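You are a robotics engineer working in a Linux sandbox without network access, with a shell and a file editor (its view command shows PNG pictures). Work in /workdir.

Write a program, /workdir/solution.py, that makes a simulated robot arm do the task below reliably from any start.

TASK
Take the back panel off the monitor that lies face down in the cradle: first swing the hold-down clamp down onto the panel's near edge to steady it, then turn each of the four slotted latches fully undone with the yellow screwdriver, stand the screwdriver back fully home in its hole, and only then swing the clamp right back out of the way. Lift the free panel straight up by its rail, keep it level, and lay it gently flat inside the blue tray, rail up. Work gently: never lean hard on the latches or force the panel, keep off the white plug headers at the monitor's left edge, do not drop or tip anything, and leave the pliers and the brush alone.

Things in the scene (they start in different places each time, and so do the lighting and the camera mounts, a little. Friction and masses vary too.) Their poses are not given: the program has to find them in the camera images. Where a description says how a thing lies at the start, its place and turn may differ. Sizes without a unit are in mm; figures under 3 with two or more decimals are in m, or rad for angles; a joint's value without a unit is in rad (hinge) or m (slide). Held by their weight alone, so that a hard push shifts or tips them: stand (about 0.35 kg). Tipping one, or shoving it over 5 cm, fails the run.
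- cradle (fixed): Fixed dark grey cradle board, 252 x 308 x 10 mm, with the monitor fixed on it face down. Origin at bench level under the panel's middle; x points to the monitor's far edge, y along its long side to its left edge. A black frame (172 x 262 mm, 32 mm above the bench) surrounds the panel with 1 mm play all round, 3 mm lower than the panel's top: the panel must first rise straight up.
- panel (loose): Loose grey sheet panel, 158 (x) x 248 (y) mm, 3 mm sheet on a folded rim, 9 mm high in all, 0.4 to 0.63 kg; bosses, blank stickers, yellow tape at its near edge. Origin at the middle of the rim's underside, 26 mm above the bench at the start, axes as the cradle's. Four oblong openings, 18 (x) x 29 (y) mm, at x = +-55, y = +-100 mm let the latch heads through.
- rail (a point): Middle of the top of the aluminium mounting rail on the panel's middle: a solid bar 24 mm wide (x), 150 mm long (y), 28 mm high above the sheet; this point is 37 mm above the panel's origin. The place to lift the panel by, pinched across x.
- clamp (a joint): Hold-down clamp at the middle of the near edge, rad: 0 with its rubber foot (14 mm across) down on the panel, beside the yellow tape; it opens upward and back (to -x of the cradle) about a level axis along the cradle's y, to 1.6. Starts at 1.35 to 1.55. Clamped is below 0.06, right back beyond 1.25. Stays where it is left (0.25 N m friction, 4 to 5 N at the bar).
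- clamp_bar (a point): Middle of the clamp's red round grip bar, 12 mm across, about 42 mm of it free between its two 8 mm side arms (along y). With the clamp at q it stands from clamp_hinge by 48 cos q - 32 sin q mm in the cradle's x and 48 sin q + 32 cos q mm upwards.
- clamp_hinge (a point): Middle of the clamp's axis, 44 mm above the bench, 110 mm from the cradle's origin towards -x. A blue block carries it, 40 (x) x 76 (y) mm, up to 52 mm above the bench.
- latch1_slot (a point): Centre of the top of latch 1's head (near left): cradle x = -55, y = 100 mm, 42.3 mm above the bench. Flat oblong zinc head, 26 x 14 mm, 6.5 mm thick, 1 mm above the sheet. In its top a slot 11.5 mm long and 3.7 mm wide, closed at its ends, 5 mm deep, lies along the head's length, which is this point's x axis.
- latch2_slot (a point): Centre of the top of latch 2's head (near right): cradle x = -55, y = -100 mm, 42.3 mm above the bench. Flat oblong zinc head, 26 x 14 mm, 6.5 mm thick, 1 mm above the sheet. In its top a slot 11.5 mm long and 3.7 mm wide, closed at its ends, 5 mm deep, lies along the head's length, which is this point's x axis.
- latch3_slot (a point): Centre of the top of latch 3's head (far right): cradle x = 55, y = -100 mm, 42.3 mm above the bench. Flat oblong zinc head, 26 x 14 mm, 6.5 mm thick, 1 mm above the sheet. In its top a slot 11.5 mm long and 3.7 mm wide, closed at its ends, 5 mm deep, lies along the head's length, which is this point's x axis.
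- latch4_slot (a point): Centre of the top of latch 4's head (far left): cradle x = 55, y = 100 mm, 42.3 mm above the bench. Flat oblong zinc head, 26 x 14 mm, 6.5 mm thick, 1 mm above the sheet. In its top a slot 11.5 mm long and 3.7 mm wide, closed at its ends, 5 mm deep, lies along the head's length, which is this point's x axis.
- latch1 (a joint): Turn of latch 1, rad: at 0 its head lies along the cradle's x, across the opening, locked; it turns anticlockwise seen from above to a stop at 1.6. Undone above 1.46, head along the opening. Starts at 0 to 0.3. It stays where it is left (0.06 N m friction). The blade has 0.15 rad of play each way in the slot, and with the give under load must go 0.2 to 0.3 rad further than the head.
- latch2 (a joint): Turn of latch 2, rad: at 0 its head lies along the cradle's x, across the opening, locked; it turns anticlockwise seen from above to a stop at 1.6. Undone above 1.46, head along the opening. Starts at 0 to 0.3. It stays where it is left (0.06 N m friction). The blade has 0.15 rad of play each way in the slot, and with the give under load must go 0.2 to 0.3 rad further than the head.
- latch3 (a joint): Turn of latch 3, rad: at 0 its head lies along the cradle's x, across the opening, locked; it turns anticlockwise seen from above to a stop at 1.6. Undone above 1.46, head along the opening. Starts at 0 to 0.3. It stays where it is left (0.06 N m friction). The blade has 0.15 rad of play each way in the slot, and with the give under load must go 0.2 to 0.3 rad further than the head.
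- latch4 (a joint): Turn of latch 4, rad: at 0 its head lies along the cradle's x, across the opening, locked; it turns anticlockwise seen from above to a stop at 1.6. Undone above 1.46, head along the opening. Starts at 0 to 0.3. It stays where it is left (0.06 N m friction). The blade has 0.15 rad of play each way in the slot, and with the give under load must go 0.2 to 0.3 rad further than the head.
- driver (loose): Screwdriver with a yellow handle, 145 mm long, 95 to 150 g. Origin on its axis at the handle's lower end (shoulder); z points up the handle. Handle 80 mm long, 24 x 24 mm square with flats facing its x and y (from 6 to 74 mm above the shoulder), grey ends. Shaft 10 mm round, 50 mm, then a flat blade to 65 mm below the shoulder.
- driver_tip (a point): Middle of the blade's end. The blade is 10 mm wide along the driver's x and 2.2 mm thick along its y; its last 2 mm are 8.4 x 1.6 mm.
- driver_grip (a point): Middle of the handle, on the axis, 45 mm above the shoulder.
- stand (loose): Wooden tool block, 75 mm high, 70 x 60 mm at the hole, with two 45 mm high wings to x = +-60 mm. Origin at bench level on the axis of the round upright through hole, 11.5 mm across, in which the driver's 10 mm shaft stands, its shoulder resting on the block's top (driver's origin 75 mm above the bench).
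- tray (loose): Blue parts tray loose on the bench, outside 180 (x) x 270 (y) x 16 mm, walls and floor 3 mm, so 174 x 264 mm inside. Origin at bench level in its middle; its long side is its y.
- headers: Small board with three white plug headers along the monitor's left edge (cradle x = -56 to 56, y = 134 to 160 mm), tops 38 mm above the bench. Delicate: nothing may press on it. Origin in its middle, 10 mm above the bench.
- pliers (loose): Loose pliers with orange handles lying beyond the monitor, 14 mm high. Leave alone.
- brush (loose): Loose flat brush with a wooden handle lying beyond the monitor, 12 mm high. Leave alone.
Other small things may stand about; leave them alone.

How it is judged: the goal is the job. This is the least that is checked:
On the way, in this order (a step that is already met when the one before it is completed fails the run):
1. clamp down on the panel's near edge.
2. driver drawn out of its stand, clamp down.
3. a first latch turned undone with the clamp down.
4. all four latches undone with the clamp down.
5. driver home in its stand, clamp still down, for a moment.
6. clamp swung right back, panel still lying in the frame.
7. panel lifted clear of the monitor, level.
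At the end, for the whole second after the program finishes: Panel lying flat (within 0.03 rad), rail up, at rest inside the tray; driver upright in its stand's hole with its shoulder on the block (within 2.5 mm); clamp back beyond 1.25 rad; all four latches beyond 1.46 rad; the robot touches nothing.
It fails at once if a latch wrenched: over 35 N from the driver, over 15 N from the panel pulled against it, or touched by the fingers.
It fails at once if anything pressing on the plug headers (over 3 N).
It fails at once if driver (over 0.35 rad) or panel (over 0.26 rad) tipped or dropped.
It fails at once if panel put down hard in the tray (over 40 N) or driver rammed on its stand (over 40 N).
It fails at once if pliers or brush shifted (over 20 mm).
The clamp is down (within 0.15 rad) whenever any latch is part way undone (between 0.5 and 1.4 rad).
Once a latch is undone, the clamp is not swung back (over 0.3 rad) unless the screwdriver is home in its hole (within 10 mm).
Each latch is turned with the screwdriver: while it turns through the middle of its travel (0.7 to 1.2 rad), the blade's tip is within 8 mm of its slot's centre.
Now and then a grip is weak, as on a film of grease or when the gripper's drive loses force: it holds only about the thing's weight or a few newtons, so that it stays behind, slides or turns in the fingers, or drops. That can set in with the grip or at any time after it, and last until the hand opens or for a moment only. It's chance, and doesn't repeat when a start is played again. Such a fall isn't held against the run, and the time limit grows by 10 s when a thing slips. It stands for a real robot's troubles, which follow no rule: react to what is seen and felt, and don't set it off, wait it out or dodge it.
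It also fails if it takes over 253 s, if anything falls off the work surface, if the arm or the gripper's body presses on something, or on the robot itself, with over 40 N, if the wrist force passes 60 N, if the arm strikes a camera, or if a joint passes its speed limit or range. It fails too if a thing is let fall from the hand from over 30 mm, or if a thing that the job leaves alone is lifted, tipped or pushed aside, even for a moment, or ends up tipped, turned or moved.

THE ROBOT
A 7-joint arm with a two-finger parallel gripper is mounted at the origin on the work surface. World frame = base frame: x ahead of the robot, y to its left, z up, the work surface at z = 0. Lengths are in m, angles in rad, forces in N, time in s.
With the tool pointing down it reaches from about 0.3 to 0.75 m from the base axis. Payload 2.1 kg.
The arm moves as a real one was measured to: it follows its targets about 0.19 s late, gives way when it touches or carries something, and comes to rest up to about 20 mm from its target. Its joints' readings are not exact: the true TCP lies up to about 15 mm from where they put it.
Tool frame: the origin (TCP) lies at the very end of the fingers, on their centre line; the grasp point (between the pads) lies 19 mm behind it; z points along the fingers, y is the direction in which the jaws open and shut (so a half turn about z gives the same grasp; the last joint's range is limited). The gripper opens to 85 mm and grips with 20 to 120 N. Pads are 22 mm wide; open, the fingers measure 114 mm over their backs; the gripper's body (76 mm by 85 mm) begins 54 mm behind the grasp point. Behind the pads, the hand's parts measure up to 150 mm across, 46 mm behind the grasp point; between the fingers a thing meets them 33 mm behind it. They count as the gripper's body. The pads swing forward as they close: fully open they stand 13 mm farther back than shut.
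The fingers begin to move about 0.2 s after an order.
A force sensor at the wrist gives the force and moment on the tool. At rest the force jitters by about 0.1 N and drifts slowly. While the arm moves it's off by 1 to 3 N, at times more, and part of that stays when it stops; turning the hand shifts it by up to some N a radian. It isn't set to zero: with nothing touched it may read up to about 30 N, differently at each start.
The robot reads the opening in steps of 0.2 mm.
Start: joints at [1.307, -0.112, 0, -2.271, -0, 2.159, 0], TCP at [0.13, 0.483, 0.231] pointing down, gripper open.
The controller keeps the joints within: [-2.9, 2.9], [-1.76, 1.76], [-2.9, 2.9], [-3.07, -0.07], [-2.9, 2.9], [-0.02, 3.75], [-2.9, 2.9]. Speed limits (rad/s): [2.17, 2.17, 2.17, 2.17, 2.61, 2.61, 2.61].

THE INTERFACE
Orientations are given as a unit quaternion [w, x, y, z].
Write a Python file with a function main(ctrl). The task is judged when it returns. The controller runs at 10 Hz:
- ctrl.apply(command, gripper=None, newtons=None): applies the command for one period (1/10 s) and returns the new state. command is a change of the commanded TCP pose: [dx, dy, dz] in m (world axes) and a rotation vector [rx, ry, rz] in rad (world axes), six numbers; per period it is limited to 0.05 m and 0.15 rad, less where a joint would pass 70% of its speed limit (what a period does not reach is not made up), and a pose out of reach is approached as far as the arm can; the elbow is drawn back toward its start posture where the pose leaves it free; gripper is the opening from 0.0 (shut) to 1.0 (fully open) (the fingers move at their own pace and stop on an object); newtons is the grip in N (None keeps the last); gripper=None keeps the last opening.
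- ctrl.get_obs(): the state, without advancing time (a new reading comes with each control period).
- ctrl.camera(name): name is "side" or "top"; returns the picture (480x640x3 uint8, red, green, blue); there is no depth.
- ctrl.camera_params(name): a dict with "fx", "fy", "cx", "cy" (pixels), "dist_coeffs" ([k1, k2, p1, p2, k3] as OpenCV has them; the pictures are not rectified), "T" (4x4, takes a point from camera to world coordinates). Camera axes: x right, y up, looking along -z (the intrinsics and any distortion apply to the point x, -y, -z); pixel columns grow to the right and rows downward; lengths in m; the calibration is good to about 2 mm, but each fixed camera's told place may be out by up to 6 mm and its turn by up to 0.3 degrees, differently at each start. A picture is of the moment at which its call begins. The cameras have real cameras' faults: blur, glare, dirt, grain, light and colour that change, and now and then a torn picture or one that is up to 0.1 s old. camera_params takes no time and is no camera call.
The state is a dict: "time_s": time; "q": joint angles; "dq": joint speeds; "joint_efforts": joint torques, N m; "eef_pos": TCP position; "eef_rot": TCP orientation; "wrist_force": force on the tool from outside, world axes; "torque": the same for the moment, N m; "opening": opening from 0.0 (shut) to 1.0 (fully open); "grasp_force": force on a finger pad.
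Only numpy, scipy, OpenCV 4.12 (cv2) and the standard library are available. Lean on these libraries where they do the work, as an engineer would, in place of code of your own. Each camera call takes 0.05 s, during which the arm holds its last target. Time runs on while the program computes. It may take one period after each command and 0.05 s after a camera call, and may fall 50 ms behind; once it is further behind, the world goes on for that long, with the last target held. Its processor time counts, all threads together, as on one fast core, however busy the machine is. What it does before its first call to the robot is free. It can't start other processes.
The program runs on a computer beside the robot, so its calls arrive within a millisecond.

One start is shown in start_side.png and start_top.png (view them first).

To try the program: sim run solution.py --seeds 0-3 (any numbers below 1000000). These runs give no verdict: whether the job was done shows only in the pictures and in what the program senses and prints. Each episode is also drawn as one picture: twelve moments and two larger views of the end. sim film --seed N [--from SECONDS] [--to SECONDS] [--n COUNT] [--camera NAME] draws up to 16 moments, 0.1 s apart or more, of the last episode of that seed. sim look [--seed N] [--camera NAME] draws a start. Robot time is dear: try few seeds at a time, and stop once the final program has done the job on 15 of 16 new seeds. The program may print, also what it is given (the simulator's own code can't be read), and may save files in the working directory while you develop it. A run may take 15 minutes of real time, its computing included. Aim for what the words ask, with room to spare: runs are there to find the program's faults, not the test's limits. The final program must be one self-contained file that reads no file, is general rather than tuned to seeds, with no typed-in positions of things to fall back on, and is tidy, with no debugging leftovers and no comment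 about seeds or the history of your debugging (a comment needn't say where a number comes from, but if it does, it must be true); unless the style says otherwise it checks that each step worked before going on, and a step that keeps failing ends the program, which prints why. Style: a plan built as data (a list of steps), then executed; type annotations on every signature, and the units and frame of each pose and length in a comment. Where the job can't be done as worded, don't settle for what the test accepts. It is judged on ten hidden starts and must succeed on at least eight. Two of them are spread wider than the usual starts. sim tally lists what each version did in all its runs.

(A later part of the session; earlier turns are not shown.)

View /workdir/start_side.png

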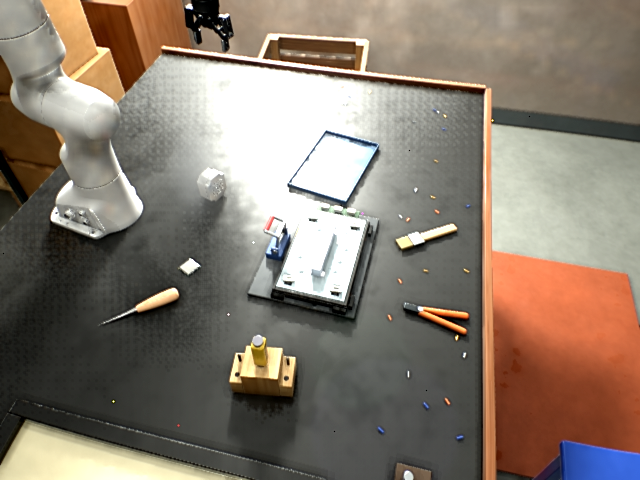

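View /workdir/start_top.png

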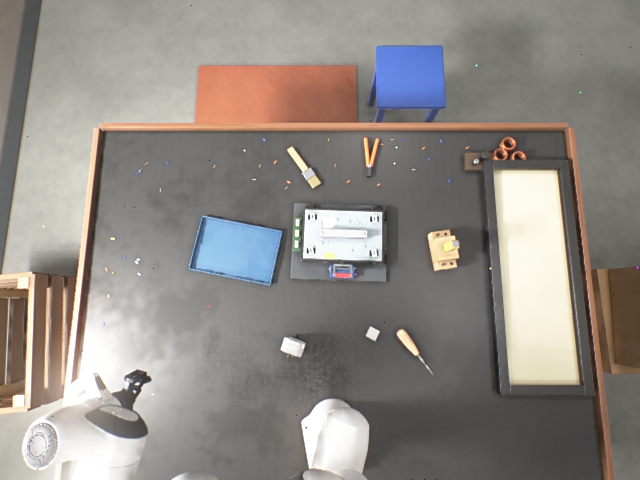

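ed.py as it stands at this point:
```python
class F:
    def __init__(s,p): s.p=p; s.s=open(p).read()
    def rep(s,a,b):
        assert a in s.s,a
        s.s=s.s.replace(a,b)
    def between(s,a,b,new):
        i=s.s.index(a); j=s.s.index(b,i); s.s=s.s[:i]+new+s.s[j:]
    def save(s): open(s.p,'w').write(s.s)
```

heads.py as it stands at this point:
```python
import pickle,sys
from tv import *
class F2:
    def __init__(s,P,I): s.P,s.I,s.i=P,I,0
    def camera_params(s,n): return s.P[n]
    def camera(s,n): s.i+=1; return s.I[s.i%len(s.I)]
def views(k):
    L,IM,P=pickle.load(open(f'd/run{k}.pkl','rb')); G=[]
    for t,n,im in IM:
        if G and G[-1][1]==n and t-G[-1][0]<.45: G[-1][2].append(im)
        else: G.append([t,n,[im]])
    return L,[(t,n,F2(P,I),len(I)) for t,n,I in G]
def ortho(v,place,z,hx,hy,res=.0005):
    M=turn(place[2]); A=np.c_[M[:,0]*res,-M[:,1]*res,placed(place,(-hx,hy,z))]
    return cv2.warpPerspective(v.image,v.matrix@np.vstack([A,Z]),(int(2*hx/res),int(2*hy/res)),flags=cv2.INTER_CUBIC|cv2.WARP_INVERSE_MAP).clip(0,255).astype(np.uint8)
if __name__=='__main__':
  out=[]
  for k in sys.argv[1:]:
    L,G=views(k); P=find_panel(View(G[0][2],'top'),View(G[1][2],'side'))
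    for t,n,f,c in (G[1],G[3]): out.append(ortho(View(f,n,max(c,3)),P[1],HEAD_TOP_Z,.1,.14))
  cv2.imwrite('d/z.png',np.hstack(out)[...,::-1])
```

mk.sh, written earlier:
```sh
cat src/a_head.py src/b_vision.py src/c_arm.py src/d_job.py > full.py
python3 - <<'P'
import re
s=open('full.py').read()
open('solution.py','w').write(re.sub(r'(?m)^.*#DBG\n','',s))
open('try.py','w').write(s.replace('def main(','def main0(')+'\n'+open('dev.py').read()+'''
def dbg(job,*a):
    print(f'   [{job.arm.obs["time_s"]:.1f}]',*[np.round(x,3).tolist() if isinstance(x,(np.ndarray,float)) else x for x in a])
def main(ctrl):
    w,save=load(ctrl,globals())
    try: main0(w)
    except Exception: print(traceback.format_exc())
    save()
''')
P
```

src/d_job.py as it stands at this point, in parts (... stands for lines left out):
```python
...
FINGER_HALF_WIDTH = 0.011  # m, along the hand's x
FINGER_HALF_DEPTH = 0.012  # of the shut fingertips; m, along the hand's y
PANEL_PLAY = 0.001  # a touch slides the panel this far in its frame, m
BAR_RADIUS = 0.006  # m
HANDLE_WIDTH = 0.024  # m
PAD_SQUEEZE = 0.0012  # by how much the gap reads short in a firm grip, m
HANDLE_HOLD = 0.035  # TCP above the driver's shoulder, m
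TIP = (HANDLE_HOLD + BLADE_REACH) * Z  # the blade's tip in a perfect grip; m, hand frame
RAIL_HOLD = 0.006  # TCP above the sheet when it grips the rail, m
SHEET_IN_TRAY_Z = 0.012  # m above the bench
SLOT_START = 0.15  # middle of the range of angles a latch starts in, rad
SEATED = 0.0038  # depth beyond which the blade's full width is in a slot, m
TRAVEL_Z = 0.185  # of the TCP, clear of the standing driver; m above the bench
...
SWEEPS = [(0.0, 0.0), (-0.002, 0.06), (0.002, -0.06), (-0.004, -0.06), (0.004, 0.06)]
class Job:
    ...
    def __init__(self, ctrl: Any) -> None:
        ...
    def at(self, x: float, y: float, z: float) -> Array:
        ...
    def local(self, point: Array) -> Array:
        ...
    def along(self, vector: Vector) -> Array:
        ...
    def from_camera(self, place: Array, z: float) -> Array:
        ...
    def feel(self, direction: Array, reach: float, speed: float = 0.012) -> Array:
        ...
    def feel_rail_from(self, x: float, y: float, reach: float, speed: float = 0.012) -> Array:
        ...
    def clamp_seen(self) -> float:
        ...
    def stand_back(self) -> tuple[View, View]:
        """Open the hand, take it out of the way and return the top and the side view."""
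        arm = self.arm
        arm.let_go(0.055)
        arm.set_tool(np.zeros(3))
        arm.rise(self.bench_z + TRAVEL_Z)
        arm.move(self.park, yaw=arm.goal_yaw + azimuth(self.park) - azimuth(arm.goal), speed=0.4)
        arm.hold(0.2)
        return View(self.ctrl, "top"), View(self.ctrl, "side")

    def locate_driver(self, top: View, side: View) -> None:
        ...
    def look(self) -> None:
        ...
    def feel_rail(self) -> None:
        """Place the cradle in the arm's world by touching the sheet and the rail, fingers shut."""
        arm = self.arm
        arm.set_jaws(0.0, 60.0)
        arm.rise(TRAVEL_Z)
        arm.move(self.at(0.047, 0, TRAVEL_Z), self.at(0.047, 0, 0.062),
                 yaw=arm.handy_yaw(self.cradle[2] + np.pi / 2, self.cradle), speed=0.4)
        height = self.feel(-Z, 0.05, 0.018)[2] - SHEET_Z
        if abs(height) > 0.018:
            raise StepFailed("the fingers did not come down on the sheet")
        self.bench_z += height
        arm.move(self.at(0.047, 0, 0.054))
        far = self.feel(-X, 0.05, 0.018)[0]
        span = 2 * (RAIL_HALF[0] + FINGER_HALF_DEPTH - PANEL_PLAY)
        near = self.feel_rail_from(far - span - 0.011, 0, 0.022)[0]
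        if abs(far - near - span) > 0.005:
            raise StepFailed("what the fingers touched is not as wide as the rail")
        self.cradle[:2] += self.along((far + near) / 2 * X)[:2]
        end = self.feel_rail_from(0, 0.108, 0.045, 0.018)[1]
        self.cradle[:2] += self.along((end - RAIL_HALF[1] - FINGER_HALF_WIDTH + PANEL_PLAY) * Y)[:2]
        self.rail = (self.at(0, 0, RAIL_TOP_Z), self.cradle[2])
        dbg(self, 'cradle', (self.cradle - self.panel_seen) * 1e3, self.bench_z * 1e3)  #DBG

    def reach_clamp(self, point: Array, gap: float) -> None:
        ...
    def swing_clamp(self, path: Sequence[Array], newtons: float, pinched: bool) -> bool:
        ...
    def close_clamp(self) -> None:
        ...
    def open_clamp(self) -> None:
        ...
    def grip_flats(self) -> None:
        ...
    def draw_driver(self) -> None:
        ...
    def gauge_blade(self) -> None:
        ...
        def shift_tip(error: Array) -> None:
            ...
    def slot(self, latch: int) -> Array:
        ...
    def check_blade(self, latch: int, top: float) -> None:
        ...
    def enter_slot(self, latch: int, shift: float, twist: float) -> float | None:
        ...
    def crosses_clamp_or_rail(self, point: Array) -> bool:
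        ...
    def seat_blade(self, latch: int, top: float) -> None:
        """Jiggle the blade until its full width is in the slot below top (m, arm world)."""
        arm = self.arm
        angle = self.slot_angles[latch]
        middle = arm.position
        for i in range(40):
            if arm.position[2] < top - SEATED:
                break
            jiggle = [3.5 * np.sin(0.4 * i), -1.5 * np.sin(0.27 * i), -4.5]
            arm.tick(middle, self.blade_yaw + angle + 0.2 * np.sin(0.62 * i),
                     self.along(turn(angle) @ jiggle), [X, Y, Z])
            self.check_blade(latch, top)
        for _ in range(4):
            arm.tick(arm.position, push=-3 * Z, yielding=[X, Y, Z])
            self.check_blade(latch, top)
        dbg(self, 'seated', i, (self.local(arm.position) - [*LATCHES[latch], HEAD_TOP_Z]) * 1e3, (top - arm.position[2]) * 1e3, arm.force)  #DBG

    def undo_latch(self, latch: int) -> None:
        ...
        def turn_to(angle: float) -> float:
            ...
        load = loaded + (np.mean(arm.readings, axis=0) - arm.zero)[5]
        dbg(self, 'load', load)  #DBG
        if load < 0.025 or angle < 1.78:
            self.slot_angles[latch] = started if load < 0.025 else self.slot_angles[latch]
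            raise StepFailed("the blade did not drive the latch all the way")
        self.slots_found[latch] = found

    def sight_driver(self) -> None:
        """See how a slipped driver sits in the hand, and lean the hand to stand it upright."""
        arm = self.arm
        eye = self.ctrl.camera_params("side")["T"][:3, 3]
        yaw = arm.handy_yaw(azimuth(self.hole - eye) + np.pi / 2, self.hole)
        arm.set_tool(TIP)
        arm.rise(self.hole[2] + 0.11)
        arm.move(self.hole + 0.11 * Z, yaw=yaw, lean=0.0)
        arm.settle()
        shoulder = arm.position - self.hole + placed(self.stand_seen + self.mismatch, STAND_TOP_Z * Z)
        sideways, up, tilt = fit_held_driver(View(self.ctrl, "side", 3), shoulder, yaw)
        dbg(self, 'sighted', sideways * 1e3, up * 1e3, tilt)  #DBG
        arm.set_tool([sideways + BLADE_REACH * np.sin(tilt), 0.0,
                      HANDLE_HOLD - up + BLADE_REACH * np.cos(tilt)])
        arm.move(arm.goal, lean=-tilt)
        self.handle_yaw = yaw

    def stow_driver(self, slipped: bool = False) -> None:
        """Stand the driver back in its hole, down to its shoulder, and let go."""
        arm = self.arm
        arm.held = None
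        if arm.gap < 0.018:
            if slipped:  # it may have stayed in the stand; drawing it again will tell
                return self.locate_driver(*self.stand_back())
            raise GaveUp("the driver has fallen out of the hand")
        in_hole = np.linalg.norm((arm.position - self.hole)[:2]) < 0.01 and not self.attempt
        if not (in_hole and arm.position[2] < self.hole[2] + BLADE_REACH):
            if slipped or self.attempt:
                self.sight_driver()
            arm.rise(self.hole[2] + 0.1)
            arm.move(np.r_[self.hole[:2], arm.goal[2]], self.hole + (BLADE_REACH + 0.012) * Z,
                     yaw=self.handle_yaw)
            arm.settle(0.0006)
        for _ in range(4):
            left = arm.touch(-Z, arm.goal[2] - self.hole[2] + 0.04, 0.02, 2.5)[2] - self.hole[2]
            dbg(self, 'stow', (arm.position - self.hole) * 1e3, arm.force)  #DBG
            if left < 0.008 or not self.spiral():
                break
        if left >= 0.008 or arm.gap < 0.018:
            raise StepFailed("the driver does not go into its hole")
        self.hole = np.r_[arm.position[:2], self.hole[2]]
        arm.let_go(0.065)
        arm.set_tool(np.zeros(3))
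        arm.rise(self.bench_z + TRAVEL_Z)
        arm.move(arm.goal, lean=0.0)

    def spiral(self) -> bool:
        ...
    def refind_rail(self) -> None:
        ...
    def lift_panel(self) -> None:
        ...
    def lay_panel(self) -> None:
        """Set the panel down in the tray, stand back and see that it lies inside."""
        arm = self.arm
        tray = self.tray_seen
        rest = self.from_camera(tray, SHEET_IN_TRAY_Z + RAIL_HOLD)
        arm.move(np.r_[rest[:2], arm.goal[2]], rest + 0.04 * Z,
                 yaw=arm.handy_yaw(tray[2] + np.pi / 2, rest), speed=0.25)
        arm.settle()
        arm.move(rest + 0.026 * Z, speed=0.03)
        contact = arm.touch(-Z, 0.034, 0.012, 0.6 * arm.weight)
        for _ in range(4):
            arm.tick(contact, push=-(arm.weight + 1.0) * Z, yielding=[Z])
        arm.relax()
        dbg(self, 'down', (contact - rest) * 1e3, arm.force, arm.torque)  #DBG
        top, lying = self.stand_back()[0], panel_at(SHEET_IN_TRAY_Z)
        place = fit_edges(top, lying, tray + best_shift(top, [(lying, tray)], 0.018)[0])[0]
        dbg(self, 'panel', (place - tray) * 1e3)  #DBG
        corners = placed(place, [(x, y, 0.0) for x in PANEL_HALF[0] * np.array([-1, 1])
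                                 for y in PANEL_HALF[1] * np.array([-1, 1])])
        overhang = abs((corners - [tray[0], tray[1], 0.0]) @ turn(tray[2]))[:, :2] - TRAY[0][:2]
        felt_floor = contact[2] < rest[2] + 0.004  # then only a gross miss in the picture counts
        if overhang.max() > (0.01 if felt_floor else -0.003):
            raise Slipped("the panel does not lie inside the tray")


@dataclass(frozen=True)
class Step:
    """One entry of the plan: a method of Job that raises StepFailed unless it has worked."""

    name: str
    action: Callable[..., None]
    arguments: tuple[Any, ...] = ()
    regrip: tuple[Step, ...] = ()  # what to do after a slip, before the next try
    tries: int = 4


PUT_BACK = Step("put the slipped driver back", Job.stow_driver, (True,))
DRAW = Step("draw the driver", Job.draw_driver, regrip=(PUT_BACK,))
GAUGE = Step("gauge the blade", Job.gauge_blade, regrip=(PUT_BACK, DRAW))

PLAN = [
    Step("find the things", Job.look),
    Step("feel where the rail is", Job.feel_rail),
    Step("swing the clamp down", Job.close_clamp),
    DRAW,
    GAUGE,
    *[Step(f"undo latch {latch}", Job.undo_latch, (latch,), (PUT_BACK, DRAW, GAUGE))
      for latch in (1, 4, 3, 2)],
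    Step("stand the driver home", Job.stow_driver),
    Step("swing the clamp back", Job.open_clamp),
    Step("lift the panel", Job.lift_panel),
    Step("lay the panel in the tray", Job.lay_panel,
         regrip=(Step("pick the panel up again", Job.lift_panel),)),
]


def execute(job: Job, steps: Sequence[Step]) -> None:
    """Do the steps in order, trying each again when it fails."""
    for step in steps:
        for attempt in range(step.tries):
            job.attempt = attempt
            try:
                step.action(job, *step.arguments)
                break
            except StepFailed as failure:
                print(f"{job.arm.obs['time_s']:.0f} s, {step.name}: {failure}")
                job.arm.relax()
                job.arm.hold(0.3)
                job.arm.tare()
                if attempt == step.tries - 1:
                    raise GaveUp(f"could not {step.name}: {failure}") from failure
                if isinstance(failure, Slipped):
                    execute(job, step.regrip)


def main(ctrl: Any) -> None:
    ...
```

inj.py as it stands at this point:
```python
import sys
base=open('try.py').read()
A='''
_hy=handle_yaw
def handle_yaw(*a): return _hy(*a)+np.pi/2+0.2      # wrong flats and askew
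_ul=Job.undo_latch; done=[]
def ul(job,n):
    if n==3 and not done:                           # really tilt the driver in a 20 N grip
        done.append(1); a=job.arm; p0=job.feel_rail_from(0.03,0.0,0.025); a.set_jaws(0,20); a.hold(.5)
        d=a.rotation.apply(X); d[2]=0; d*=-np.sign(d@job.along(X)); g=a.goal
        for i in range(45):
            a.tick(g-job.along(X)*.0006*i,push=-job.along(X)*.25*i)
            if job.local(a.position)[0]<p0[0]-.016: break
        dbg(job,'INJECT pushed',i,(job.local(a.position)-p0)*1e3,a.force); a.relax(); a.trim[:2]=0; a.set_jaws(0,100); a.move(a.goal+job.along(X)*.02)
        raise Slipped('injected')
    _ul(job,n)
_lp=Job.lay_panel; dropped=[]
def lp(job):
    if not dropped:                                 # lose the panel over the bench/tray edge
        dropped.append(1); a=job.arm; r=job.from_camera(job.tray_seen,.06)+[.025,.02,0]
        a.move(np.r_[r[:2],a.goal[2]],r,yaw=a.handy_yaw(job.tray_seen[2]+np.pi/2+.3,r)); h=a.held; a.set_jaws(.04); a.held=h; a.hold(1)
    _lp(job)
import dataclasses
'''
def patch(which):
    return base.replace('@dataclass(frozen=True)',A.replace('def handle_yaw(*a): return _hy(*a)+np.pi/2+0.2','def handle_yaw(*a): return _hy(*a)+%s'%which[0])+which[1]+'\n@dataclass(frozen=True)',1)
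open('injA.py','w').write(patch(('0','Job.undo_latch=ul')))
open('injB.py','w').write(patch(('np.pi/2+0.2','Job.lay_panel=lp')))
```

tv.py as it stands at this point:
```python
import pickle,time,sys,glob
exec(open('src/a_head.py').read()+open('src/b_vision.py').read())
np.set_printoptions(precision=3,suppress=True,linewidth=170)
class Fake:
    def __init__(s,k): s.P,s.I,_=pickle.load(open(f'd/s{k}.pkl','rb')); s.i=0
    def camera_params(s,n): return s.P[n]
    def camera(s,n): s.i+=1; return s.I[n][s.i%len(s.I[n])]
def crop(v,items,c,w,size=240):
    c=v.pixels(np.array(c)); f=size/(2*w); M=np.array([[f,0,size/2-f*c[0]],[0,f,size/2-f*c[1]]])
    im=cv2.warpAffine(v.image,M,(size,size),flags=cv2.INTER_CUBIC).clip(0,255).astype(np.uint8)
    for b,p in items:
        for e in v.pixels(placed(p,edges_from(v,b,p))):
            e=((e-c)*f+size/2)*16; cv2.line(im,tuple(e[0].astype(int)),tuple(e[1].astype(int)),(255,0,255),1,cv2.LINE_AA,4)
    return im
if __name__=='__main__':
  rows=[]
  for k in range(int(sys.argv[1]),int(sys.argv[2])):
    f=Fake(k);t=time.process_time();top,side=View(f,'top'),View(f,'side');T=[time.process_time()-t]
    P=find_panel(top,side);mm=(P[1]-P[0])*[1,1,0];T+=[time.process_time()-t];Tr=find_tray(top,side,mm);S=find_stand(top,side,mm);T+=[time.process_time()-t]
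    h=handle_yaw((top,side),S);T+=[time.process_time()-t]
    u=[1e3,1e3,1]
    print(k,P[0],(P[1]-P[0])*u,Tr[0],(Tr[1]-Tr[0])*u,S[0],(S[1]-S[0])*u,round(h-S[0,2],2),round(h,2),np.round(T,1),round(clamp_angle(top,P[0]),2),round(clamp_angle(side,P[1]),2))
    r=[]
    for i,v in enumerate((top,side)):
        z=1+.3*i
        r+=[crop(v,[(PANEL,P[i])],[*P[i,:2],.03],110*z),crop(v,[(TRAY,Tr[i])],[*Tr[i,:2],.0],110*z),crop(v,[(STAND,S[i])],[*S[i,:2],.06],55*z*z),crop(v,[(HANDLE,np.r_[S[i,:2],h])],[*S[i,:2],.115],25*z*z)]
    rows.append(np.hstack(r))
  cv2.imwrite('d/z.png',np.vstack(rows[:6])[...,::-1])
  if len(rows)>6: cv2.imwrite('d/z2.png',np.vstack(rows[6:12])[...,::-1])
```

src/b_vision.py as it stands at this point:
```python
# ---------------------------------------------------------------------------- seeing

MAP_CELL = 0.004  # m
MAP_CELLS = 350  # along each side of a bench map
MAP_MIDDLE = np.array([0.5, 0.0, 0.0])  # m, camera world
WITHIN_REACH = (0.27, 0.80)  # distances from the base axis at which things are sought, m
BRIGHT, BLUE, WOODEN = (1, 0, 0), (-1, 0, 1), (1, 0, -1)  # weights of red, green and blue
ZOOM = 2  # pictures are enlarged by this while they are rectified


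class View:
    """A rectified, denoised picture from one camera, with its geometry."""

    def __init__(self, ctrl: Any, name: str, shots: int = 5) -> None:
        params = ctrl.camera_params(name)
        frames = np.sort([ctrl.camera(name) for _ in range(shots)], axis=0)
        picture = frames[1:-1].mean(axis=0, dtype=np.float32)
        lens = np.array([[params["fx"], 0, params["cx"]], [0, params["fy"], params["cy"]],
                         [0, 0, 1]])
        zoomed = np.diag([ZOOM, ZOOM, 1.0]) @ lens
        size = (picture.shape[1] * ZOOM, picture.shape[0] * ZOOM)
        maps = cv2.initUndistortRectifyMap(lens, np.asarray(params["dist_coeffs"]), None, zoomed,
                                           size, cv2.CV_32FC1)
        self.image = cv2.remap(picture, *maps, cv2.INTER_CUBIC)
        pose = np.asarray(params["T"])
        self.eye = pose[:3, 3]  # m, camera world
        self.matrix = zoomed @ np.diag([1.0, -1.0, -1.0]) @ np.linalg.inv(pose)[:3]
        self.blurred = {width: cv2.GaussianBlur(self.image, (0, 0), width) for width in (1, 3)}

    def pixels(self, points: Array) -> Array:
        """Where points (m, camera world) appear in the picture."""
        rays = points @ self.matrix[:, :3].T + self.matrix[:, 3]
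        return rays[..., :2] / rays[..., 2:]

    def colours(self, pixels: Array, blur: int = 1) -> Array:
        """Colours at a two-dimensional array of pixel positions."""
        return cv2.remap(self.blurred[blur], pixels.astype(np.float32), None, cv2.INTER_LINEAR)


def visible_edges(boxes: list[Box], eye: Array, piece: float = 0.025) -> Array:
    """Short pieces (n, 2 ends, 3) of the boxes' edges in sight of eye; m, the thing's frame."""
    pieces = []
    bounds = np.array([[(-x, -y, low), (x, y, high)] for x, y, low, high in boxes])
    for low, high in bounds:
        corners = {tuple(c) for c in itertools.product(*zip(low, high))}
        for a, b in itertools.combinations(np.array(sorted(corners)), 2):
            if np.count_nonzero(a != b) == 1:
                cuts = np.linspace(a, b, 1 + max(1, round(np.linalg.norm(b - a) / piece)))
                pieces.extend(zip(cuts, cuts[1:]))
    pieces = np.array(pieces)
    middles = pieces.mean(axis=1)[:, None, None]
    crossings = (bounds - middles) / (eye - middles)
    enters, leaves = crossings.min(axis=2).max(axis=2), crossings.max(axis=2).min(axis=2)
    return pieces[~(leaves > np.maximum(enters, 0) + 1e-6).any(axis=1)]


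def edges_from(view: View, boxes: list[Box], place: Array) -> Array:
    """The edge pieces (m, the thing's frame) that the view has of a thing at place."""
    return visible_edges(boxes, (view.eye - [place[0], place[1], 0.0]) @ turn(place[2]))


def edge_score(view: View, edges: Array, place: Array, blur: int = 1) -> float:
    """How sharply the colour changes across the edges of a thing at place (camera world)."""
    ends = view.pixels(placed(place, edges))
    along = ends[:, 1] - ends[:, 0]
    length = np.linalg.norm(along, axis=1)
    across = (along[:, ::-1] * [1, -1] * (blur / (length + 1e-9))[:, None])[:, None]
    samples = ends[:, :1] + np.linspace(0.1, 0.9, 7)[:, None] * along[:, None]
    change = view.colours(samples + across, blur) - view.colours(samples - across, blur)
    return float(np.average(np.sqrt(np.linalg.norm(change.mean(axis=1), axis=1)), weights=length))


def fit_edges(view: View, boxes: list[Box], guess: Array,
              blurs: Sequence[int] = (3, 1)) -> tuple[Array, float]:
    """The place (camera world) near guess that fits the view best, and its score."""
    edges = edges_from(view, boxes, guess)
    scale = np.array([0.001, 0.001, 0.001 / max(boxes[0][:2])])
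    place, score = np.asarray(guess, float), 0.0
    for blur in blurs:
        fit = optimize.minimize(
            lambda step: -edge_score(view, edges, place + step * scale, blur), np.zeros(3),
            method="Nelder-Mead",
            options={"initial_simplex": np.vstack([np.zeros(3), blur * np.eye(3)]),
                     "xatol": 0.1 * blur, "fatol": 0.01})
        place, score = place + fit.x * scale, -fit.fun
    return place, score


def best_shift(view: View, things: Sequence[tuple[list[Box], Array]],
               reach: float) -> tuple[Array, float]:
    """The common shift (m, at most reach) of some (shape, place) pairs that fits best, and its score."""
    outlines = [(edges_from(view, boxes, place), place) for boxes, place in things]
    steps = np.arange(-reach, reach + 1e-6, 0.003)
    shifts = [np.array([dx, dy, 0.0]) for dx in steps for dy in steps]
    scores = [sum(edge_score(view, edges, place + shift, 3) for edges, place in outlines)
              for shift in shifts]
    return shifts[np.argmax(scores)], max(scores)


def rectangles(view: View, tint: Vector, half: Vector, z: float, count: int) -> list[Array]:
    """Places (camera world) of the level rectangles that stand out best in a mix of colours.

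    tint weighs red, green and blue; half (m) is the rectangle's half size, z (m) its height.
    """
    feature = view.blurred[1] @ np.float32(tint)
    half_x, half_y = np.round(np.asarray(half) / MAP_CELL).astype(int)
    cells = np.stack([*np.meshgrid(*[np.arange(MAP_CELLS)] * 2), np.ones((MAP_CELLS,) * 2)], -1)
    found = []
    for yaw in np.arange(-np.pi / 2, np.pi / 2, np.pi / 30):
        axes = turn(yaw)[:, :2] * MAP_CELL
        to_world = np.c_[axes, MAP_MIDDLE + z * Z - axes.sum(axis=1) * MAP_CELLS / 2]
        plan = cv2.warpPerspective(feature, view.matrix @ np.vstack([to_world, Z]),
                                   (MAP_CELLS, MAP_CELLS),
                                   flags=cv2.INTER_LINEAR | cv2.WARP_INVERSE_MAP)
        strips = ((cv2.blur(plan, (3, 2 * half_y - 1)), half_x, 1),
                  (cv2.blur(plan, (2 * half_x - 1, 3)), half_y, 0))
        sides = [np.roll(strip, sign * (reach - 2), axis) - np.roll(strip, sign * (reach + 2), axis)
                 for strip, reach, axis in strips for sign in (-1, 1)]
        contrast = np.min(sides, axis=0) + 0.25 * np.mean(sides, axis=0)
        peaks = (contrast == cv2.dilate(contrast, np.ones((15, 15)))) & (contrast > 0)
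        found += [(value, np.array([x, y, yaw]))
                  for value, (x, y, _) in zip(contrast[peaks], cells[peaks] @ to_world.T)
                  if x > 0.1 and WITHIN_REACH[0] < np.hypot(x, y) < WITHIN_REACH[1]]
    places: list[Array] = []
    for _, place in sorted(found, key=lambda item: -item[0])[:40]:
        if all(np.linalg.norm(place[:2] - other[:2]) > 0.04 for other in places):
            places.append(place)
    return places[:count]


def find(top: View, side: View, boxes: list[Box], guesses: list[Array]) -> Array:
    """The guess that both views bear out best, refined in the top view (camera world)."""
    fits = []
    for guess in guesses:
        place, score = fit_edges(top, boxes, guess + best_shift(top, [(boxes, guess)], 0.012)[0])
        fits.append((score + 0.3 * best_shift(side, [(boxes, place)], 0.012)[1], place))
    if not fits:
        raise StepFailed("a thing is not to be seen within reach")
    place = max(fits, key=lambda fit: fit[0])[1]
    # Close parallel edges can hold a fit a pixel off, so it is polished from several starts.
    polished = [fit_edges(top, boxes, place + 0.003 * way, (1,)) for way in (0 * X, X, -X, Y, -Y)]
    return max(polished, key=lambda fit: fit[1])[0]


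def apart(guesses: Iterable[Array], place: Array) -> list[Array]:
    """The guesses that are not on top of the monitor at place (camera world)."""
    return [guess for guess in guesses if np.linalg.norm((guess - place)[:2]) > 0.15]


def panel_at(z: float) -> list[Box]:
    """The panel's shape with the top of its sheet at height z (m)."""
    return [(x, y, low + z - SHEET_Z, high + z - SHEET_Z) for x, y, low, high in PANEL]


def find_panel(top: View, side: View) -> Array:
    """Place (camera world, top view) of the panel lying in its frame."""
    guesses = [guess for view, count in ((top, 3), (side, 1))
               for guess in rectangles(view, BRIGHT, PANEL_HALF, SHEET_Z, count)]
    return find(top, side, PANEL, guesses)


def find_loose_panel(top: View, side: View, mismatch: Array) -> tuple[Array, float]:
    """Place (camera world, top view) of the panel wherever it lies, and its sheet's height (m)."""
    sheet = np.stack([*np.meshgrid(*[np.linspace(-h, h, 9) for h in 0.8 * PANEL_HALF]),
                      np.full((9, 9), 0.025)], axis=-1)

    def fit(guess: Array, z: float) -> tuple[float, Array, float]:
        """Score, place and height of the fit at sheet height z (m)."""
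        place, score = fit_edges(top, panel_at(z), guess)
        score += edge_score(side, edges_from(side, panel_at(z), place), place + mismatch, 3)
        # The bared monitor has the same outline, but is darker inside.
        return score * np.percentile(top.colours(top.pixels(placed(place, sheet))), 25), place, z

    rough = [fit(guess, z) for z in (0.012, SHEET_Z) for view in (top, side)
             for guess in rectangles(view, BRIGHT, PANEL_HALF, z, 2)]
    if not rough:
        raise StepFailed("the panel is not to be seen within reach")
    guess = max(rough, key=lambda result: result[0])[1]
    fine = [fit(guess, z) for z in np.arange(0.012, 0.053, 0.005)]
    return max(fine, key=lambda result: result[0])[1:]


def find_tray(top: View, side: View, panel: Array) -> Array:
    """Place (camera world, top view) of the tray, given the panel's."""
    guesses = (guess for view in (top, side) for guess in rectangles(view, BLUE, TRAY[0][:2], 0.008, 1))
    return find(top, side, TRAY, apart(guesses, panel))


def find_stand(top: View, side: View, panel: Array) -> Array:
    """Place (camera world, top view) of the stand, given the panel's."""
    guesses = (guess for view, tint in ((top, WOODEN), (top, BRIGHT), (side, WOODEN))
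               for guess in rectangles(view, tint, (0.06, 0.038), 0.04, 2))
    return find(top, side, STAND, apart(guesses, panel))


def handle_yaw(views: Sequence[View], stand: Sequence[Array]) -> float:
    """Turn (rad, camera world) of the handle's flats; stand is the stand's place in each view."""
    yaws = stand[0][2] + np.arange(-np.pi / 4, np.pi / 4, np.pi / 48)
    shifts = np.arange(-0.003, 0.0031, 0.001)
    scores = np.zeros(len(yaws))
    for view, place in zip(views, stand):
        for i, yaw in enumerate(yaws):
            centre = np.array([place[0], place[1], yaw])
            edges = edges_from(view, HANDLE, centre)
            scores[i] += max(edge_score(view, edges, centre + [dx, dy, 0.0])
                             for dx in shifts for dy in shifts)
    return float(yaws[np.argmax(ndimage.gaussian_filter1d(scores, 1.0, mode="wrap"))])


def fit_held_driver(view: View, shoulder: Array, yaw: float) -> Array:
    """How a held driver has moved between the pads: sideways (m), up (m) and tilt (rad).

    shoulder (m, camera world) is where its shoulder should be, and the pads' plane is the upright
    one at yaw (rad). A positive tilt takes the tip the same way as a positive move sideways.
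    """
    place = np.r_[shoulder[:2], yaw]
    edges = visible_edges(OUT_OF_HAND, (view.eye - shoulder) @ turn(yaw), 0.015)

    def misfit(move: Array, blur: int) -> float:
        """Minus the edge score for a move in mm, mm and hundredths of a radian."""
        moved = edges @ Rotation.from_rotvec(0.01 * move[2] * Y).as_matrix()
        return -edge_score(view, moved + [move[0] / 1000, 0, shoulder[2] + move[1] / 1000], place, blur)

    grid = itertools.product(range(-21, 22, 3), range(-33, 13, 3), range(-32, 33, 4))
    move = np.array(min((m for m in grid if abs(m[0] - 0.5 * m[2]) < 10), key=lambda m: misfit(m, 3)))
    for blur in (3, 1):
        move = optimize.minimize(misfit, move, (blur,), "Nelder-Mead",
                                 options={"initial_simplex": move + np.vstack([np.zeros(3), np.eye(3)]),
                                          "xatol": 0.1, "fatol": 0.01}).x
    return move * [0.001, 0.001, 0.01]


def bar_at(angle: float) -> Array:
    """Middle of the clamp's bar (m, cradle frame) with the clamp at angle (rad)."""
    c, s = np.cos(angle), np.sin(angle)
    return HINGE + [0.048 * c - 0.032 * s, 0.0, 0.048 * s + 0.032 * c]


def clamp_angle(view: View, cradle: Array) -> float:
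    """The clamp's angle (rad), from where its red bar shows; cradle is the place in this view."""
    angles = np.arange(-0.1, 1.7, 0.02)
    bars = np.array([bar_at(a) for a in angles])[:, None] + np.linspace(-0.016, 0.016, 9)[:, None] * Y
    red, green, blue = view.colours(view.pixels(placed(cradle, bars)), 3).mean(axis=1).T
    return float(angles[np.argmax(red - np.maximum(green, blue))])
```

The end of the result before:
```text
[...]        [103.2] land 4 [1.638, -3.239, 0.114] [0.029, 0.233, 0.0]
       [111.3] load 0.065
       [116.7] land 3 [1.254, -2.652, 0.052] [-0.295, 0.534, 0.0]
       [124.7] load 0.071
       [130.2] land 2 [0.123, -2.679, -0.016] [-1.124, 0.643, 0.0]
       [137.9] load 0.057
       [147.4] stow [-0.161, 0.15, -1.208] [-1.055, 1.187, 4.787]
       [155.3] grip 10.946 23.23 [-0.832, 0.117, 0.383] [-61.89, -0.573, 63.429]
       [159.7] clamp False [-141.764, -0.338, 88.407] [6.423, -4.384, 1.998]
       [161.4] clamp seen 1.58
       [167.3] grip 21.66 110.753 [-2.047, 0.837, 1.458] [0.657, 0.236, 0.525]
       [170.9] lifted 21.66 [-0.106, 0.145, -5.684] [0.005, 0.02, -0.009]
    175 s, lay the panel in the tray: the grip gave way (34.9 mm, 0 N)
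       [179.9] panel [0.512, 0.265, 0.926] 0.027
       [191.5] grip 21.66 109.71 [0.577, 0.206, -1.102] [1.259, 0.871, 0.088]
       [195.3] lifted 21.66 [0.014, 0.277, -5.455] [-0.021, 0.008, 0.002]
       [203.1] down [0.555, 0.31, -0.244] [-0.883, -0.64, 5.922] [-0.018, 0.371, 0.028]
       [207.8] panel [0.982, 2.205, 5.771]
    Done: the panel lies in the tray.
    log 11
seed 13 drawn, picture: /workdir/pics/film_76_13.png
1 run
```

```bash
cd /workdir; python3 - <<'E'
from ed import F
f=F('src/d_job.py')
f.rep("    def sight_driver",'''    def renew_grip(self) -> None:
        """Over the panel, rest a slipping driver on its tip and grip it again before it can fall."""
        arm = self.arm
        arm.held = None
        x, y, z = self.local(arm.position)
        if arm.gap < 0.018 or abs(x) > 0.07 or abs(y) > 0.115 or z > 0.085:
            return
        arm.touch(-Z, z - 0.02, 0.012, 1.2)
        arm.set_jaws(0.032)
        arm.hold(0.1)
        arm.grip(100.0, HANDLE_WIDTH, 0.004)
        dbg(self, 'renewed', arm.gap * 1e3, arm.obs['grasp_force'], self.local(arm.position) * 1e3)  #DBG

    def sight_driver''')
f.rep('''        arm = self.arm
        arm.held = None
        if arm.gap < 0.018:
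            if slipped''','''        arm = self.arm
        if arm.gap < 0.018:
            if slipped''')
f.rep('''        for _ in range(4):
            left =''','''        arm.held = None  # from here on a weak grip only lets it slide home
        for _ in range(4):
            left =''')
f.rep('PUT_BACK = Step(','RENEW = Step("renew the grip", Job.renew_grip, tries=2, needed=False)\nPUT_BACK = Step(')
f.rep("Job.gauge_blade, regrip=(PUT_BACK","Job.gauge_blade, regrip=(RENEW, PUT_BACK")
f.rep("(latch,), (PUT_BACK","(latch,), (RENEW, PUT_BACK")
f.rep('Job.stow_driver),\n','Job.stow_driver, regrip=(RENEW,)),\n')
f.rep("    tries: int = 4\n","    tries: int = 4\n    needed: bool = True  # whether the program ends if all tries fail\n")
f.rep("if attempt == step.tries - 1:","if attempt == step.tries - 1 and step.needed:")
f.save()
E
sh mk.sh; cat > inj.py <<'E'
base=open('try.py').read()
C='''
_dd=Job.draw_driver; n=[]
def dd(job):
    if not n:                                        # grip it crooked and high, then call it a slip
        n.append(1); a=job.arm; lean=np.random.choice([-1,1])*np.random.uniform(.08,.18); up=np.random.uniform(0,.012)
        job.hole=job.from_camera(job.stand_seen,.01); job.handle_yaw=a.handy_yaw(job.handle_yaw,job.hole); a.let_go(.07); a.set_tool([0,0,-.019]); a.rise(.21)
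        a.lower(job.hole+(.119+up)*Z,job.handle_yaw); a.move(a.goal,lean=lean); a.settle(); a.grip(100,.024,.011); a.weight=1.2
        a.move(a.goal+.1*Z,speed=.08); a.move(a.goal,lean=0.); a.set_tool(TIP); dbg(job,'INJECT lean',float(lean),'up',float(up)); raise Slipped('injected')
    _dd(job); raise GaveUp('test over')
Job.draw_driver=dd
Job.close_clamp=lambda job:None
'''
D='''
_tick=Arm.tick; st={}
_sb=Job.seat_blade
def sb(job,l,top):
    _sb(job,l,top)
    if l==3 and not st: st['at']=job.arm.obs['time_s']+1.2
def tk(a,*x,**k):
    _tick(a,*x,**k)
    if st.get('at',1e9)<a.obs['time_s']: st['at']=1e9; a.held=None; raise Slipped('injected mid-turn')
Arm.tick=tk; Job.seat_blade=sb
'''
for n,t in(('C',C),('D',D)): open(f'inj{n}.py','w').write(base.replace('@dataclass(frozen=True)',t+'\n@dataclass(frozen=True)',1))
E
python3 inj.py; (sim run injC.py --seeds 14-16 > oc.txt & sim run injD.py --seeds 17-17 > od.txt; wait); cat oc.txt od.txt | grep -v "feel \[\| in \["
```

```text
seed 14: ran (69.89 s, 2.74 s of it while the program computed)
  peaks (forces smoothed over 0.04 s; joint_speed as a share of its limit): {'wrist_N': 7.82, 'joint_speed': 0.46}
  printed:
       [0.0] [0.55, -0.078, 0.196] [0.589, -0.32, 0.175] [0.415, 0.244, -1.047] 0.11
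       [21.7] cradle [1.487, -4.517, 0.0] -0.919
       [35.1] INJECT lean -0.104 up 0.006
    35 s, draw the driver: injected
       [36.9] sighted 3.452 -2.377 0.084
       [43.9] stow [0.092, -0.442, 3.662] [-1.108, -0.144, 4.154]
       [64.4] askew 0.001
       [64.4] grip 22.825 97.908 [-0.176, 0.336, 1.18] [0.053, 0.488, -0.098]
       [65.3] proof [-0.164, 0.021, -0.176]
       [68.6] lifted 22.825 [0.098, -0.145, -1.563]
    Stopped: test over.
    log 12
seed 15: ran (111.4 s, 2.9 s of it while the program computed)
  peaks (forces smoothed over 0.04 s; joint_speed as a share of its limit): {'wrist_N': 5.96, 'joint_speed': 0.49}
  printed:
       [0.0] [0.606, -0.071, -0.007] [0.467, -0.398, 0.204] [0.437, 0.358, -0.803] -0.516
       [22.3] cradle [0.358, -2.741, 0.0] -0.853
       [36.6] INJECT lean -0.142 up 0.004
    37 s, draw the driver: injected
       [40.0] sighted -7.969 -25.461 -0.321
       [48.1] stow [0.478, -0.065, 33.733] [-0.222, 0.324, 2.802]
    55 s, put the slipped driver back: the driver does not go into its hole
       [58.8] sighted -6.98 -24.65 -0.347
       [66.3] stow [1.05, -0.259, 33.757] [-0.351, 0.034, 3.666]
    73 s, put the slipped driver back: the driver does not go into its hole
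       [76.4] sighted -7.155 -23.87 -0.319
       [84.5] stow [1.069, -0.292, 35.4] [-0.324, 0.103, 3.507]
    91 s, put the slipped driver back: the driver does not go into its hole
       [95.2] sighted -6.57 -23.736 -0.332
       [103.3] stow [1.091, -0.309, 35.329] [-0.385, 0.061, 3.295]
    110 s, put the slipped driver back: the driver does not go into its hole
    Stopped: could not put the slipped driver back: the driver does not go into its hole.
    log 14
seed 16: ran (71.93 s, 3.58 s of it while the program computed)
  peaks (forces smoothed over 0.04 s; joint_speed as a share of its limit): {'wrist_N': 7.5, 'joint_speed': 0.36}
  printed:
       [0.0] [0.606, -0.045, -0.422] [0.618, -0.293, -0.213] [0.535, 0.36, 0.029] 0.31
       [22.3] cradle [4.139, 5.759, 0.0] -0.85
       [35.7] INJECT lean 0.136 up 0.003
    36 s, draw the driver: injected
       [37.4] sighted -9.199 -8.024 -0.115
       [45.9] stow [-0.028, -0.967, -4.493] [-1.105, 0.921, 3.94]
       [66.4] askew 0.001
       [66.4] grip 22.825 97.775 [-0.274, -0.085, 2.112] [-0.179, 0.159, -0.068]
       [67.3] proof [-0.122, 0.031, -0.161]
       [70.6] lifted 22.825 [-0.012, -0.321, -1.345]
    Stopped: test over.
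    log 13
seed 14 drawn, picture: /workdir/pics/film_79_14.png
seed 15 drawn, picture: /workdir/pics/film_79_15.png
seed 16 drawn, picture: /workdir/pics/film_79_16.png
3 run
seed 17: ran (225.57 s, 3.17 s of it while the program computed)
  peaks (forces smoothed over 0.04 s; joint_speed as a share of its limit): {'wrist_N': 18.03, 'joint_speed': 0.48}
  printed:
       [0.0] [0.619, -0.08, -0.354] [0.442, -0.333, -0.164] [0.359, 0.302, 0.625] 0.491
       [22.4] cradle [7.821, -6.04, 0.0] -0.816
       [31.8] clamp True [-80.249, 0.28, 64.896] [-15.131, 7.19, 0.333]
    42 s, draw the driver: poor grip (23.5 mm, 29 N)
       [44.3] askew 0.001
       [44.3] grip 22.825 97.793 [0.095, -0.252, -1.0] [0.26, -0.428, 0.393]
       [45.2] proof [-0.056, 0.129, -0.233]
       [48.5] lifted 22.825 [0.007, -0.074, -1.075]
       [66.9] tool [-1.598, -0.367, 100.213] width 32.593
       [70.6] land 1 [1.612, -3.231, -0.007] [-0.0, 0.0, 0.0]
       [73.2] seated 5 [-0.18, -0.295, -5.031] 5.023 [-0.648, 0.553, 2.75]
       [77.1] turned 1.878 [-0.408, -0.064, -5.199] 5.192
       [78.7] load 0.056
       [84.2] land 4 [1.796, -3.213, 0.168] [-0.155, -0.182, 0.0]
       [86.6] seated 1 [-1.689, -0.315, -4.988] 5.156 [-0.103, -0.676, 4.289]
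       [90.6] turned 1.87 [-1.073, -1.002, -5.098] 5.266
       [92.2] load 0.049
       [97.5] land 3 [0.112, -3.348, 0.12] [-0.628, -0.212, 0.0]
       [100.3] seated 5 [-0.234, -0.353, -4.873] 4.993 [-0.256, 0.772, 1.79]
    102 s, undo latch 3: injected mid-turn
       [103.8] renewed 23.756 94.481 [55.009, -99.901, 37.524]
       [108.2] sighted -2.072 -0.384 0.004
       [115.9] stow [0.238, -0.32, -0.358] [-1.33, 0.667, 3.703]
       [122.5] askew 0.041
    125 s, draw the driver: poor grip (23.5 mm, 24 N)
       [127.4] askew 0.001
       [127.4] grip 22.825 98.013 [0.014, 0.495, -0.203] [0.576, -0.431, 0.565]
       [128.3] proof [-0.143, 0.117, -0.19]
       [131.6] lifted 22.825 [0.16, 0.027, -0.86]
       [150.0] tool [-0.26, -0.194, 100.895] width 32.442
       [155.8] land 3 [1.222, -2.658, 0.083] [-0.628, -0.212, 0.0]
       [157.7] seated 1 [-1.667, -0.376, -4.937] 5.019 [1.309, -1.738, 1.616]
       [160.9] turned 1.873 [-0.98, -1.521, -5.095] 5.178
       [162.5] load 0.074
       [168.0] land 2 [-0.388, -3.144, 0.012] [-1.36, -0.154, 0.0]
       [170.5] seated 7 [-1.486, -0.382, -4.995] 5.007 [0.414, 0.228, 2.236]
       [174.6] turned 1.876 [-0.742, -1.254, -5.18] 5.192
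       [176.2] load 0.064
       [185.4] stow [0.23, -0.007, -0.956] [-0.832, 0.779, 4.755]
       [193.4] grip 11.179 21.971 [-0.915, -0.047, 0.48] [-61.896, -0.693, 63.488]
       [197.8] clamp False [-142.218, -0.278, 88.203] [4.59, -6.963, 2.615]
       [199.5] clamp seen 1.5
       [205.2] grip 21.66 110.541 [-1.649, 1.617, 1.721] [0.695, 0.294, 0.6]
       [208.8] lifted 21.66 [0.015, 0.086, -5.341] [-0.005, 0.022, -0.013]
       [219.0] down [0.456, 0.34, 0.413] [-1.052, -1.191, 6.355] [-0.215, 0.289, 0.079]
       [223.4] panel [2.376, -0.857, 2.433]
    Done: the panel lies in the tray.
    log 15
seed 17 drawn, picture: /workdir/pics/film_80_17.png
1 run
```

```bash
cd /workdir; cat > t14.py <<'E'
from heads import views
import sys
exec(open('solution.py').read())
np.set_printoptions(precision=3,suppress=True)
out=[]
for k in (12,14,13,15):
    L,G=views(k); j=Job.__new__(Job)
    top,side=View(G[0][2],'top'),View(G[1][2],'side'); j.panel_seen=find_panel(top,side); j.tray_seen=find_tray(top,side,j.panel_seen); j.locate_driver(top,side)
    g=[g for g in G if g[1]=='side' and g[3]==3][0]; v=View(g[2],'side',3); T=np.array([l['time_s'] for l in L]); yaw=L[np.searchsorted(T,g[0])-1]['gyaw']
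    sh=placed(j.stand_seen+j.mismatch,(0,0,.185)); m=fit_held_driver(v,sh,yaw); print(k,m*[1e3,1e3,1])
    c=v.pixels(sh-.02*Z); f=2.2; M=np.array([[f,0,240-f*c[0]],[0,f,240-f*c[1]]]); im=cv2.warpAffine(v.image,M,(480,480),flags=cv2.INTER_CUBIC).clip(0,255).astype(np.uint8); im0=im.copy()
    e=visible_edges(OUT_OF_HAND,(v.eye-sh)@turn(yaw),.015)@Rotation.from_rotvec(m[2]*Y).as_matrix()+[m[0],0,sh[2]+m[1]]
    for a,b in ((v.pixels(placed(np.r_[sh[:2],yaw],e))-c)*f+240).astype(int): cv2.line(im,tuple(a),tuple(b),(255,0,255))
    out.append(np.vstack([im0,im]))
cv2.imwrite('d/z.png',np.hstack(out)[...,::-1])
E
python3 t14.py
```

View /workdir/d/z.png

```text
12 [ 3.955 -1.959  0.083]
14 [ -7.737 -25.635  -0.32 ]
13 [-10.122  -8.538  -0.118]
15 [-2.009  1.422  0.003]
```

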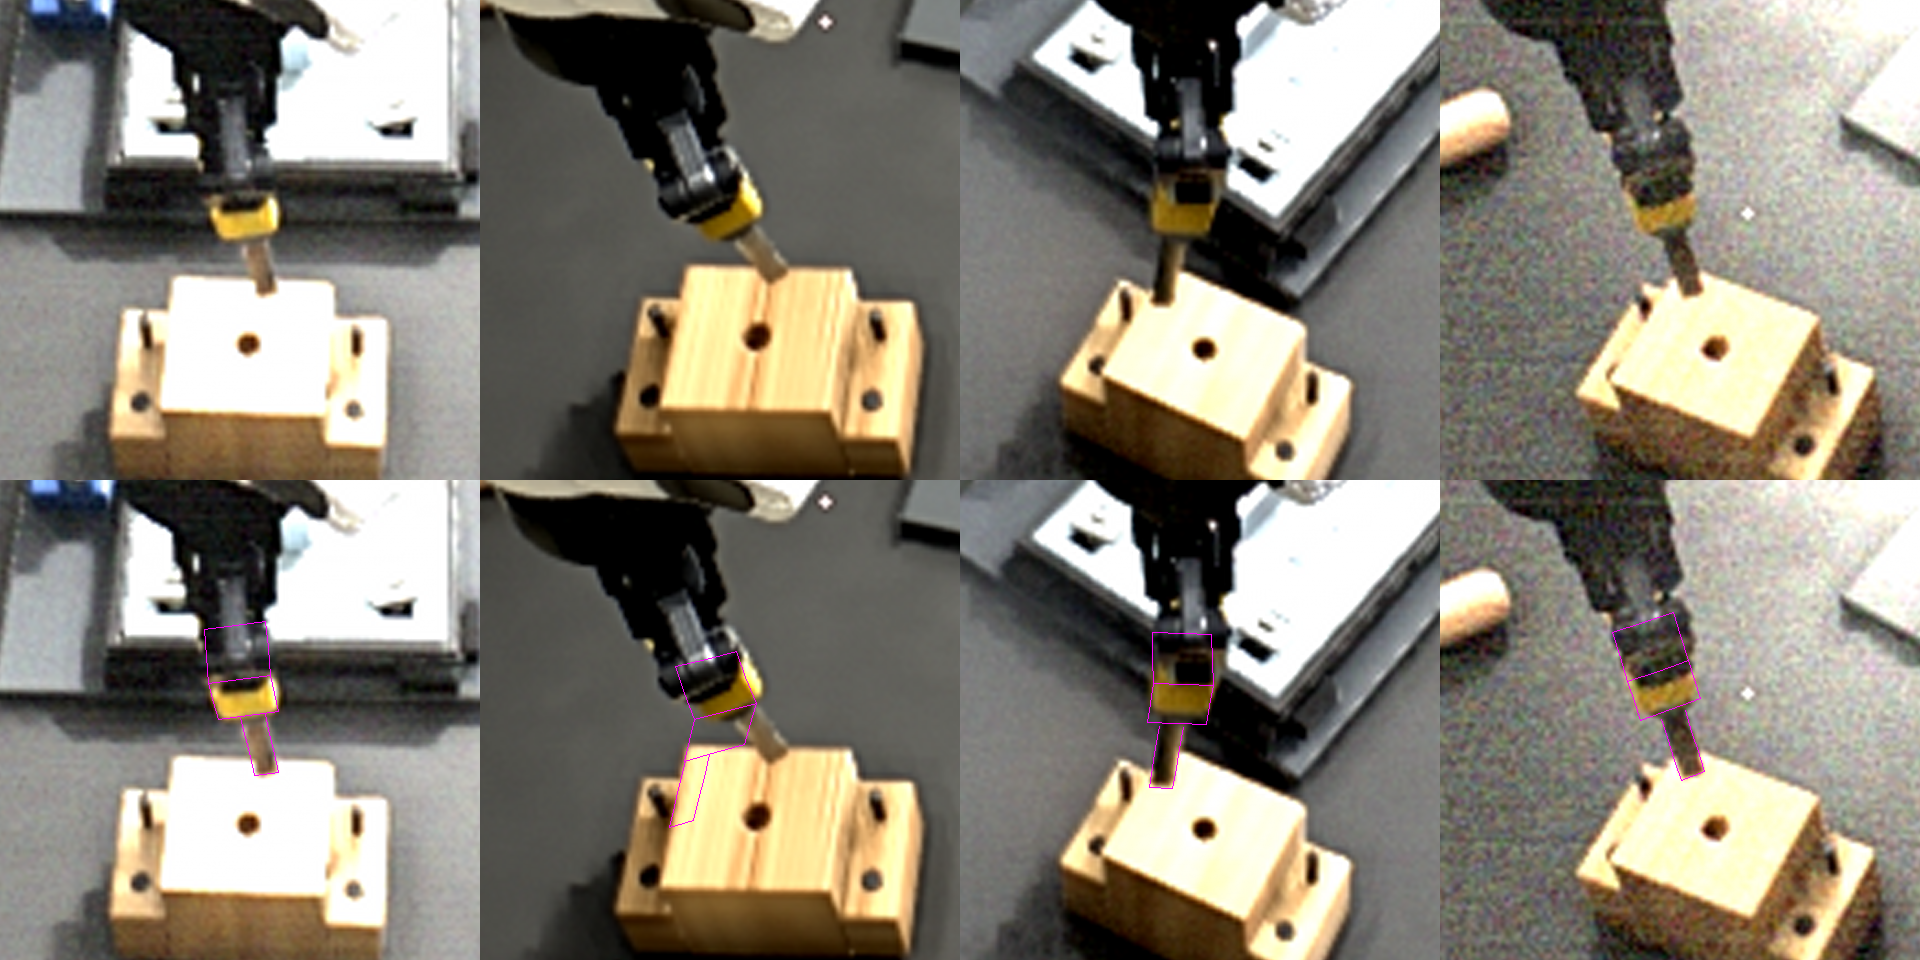

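```bash
cd /workdir; python3 - <<'E'
from ed import F
f=F('src/b_vision.py')
f.rep('''    def pixels(self''','''    def subtract(self, other: View) -> None:
        """Keep only what differs from another picture from the same camera."""
        self.blurred = {width: image - other.blurred[width] for width, image in self.blurred.items()}

    def pixels(self''')
f.rep('''@ turn(yaw), 0.015)
''','''@ turn(yaw), 0.015)
    edges = edges[edges[:, :, 2].mean(axis=1) < 0.02]  # the near finger hides the rest
''')
f.save()
f=F('src/d_job.py')
f.between("        arm.move(self.hole + 0.11 * Z, yaw=yaw","        dbg(self, 'sighted'",'''        above = self.hole + 0.11 * Z
        arm.move(above - 0.07 * turn(nearest(yaw, 0.0)) @ X, yaw=yaw, lean=0.0)
        background = View(self.ctrl, "side", 3)
        arm.move(above)
        arm.settle()
        view = View(self.ctrl, "side", 3)
        view.subtract(background)
        shoulder = arm.position - self.hole + placed(self.stand_seen + self.mismatch, STAND_TOP_Z * Z)
        sideways, up, tilt = fit_held_driver(view, shoulder, yaw)
''')
f.save()
E
sh mk.sh; sed -i 's/^    _dd(job); raise GaveUp/    raise GaveUp/' inj.py; python3 inj.py; (sim run injC.py --seeds 15-15 > oc.txt & sim run injC.py --seeds 18-20 > od.txt; wait); cat oc.txt od.txt | grep -v "feel \[\| in \["
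```

```text
seed 15: ran (34.46 s, 1.76 s of it while the program computed)
  peaks (forces smoothed over 0.04 s; joint_speed as a share of its limit): {'wrist_N': 5.97, 'joint_speed': 0.43}
  printed:
       [0.0] [0.606, -0.071, -0.007] [0.467, -0.398, 0.204] [0.437, 0.358, -0.803] -0.516
       [22.1] cradle [0.358, -2.739, 0.0] -0.853
    33 s, draw the driver: poor grip (23.5 mm, 18 N)
    Stopped: test over.
    log 16
seed 15 drawn, picture: /workdir/pics/film_81_15.png
1 run
seed 18: ran (34.28 s, 1.68 s of it while the program computed)
  peaks (forces smoothed over 0.04 s; joint_speed as a share of its limit): {'wrist_N': 5.7, 'joint_speed': 0.35}
  printed:
       [0.0] [0.622, 0.0, -0.358] [0.42, -0.322, -0.137] [0.329, 0.268, -0.599] 0.452
       [21.8] cradle [0.792, -1.389, 0.0] -0.822
    33 s, draw the driver: poor grip (23.5 mm, 16 N)
    Stopped: test over.
    log 18
seed 19: ran (34.19 s, 1.69 s of it while the program computed)
  peaks (forces smoothed over 0.04 s; joint_speed as a share of its limit): {'wrist_N': 6.21, 'joint_speed': 0.37}
  printed:
       [0.0] [0.579, -0.137, -0.401] [0.584, -0.396, 0.315] [0.592, 0.332, 0.336] 0.511
       [22.5] cradle [-3.033, -6.833, 0.0] -0.867
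    33 s, draw the driver: poor grip (23.5 mm, 19 N)
    Stopped: test over.
    log 17
seed 20: ran (54.08 s, 3.08 s of it while the program computed)
  peaks (forces smoothed over 0.04 s; joint_speed as a share of its limit): {'wrist_N': 4.83, 'joint_speed': 0.49}
  printed:
       [0.0] [0.644, -0.11, -0.178] [0.461, -0.32, 0.096] [0.538, 0.27, -1.332] -0.558
       [22.8] cradle [0.655, 5.602, 0.0] -0.714
       [36.6] INJECT lean 0.09 up 0.001
    37 s, draw the driver: injected
       [42.1] sighted -5.48 -5.125 -0.092
       [50.5] stow [0.436, 0.389, -4.611] [-1.477, 0.741, 5.099]
    Stopped: test over.
    log 19
seed 18 drawn, picture: /workdir/pics/film_84_18.png
seed 19 drawn, picture: /workdir/pics/film_84_19.png
seed 20 drawn, picture: /workdir/pics/film_84_20.png
3 run
```

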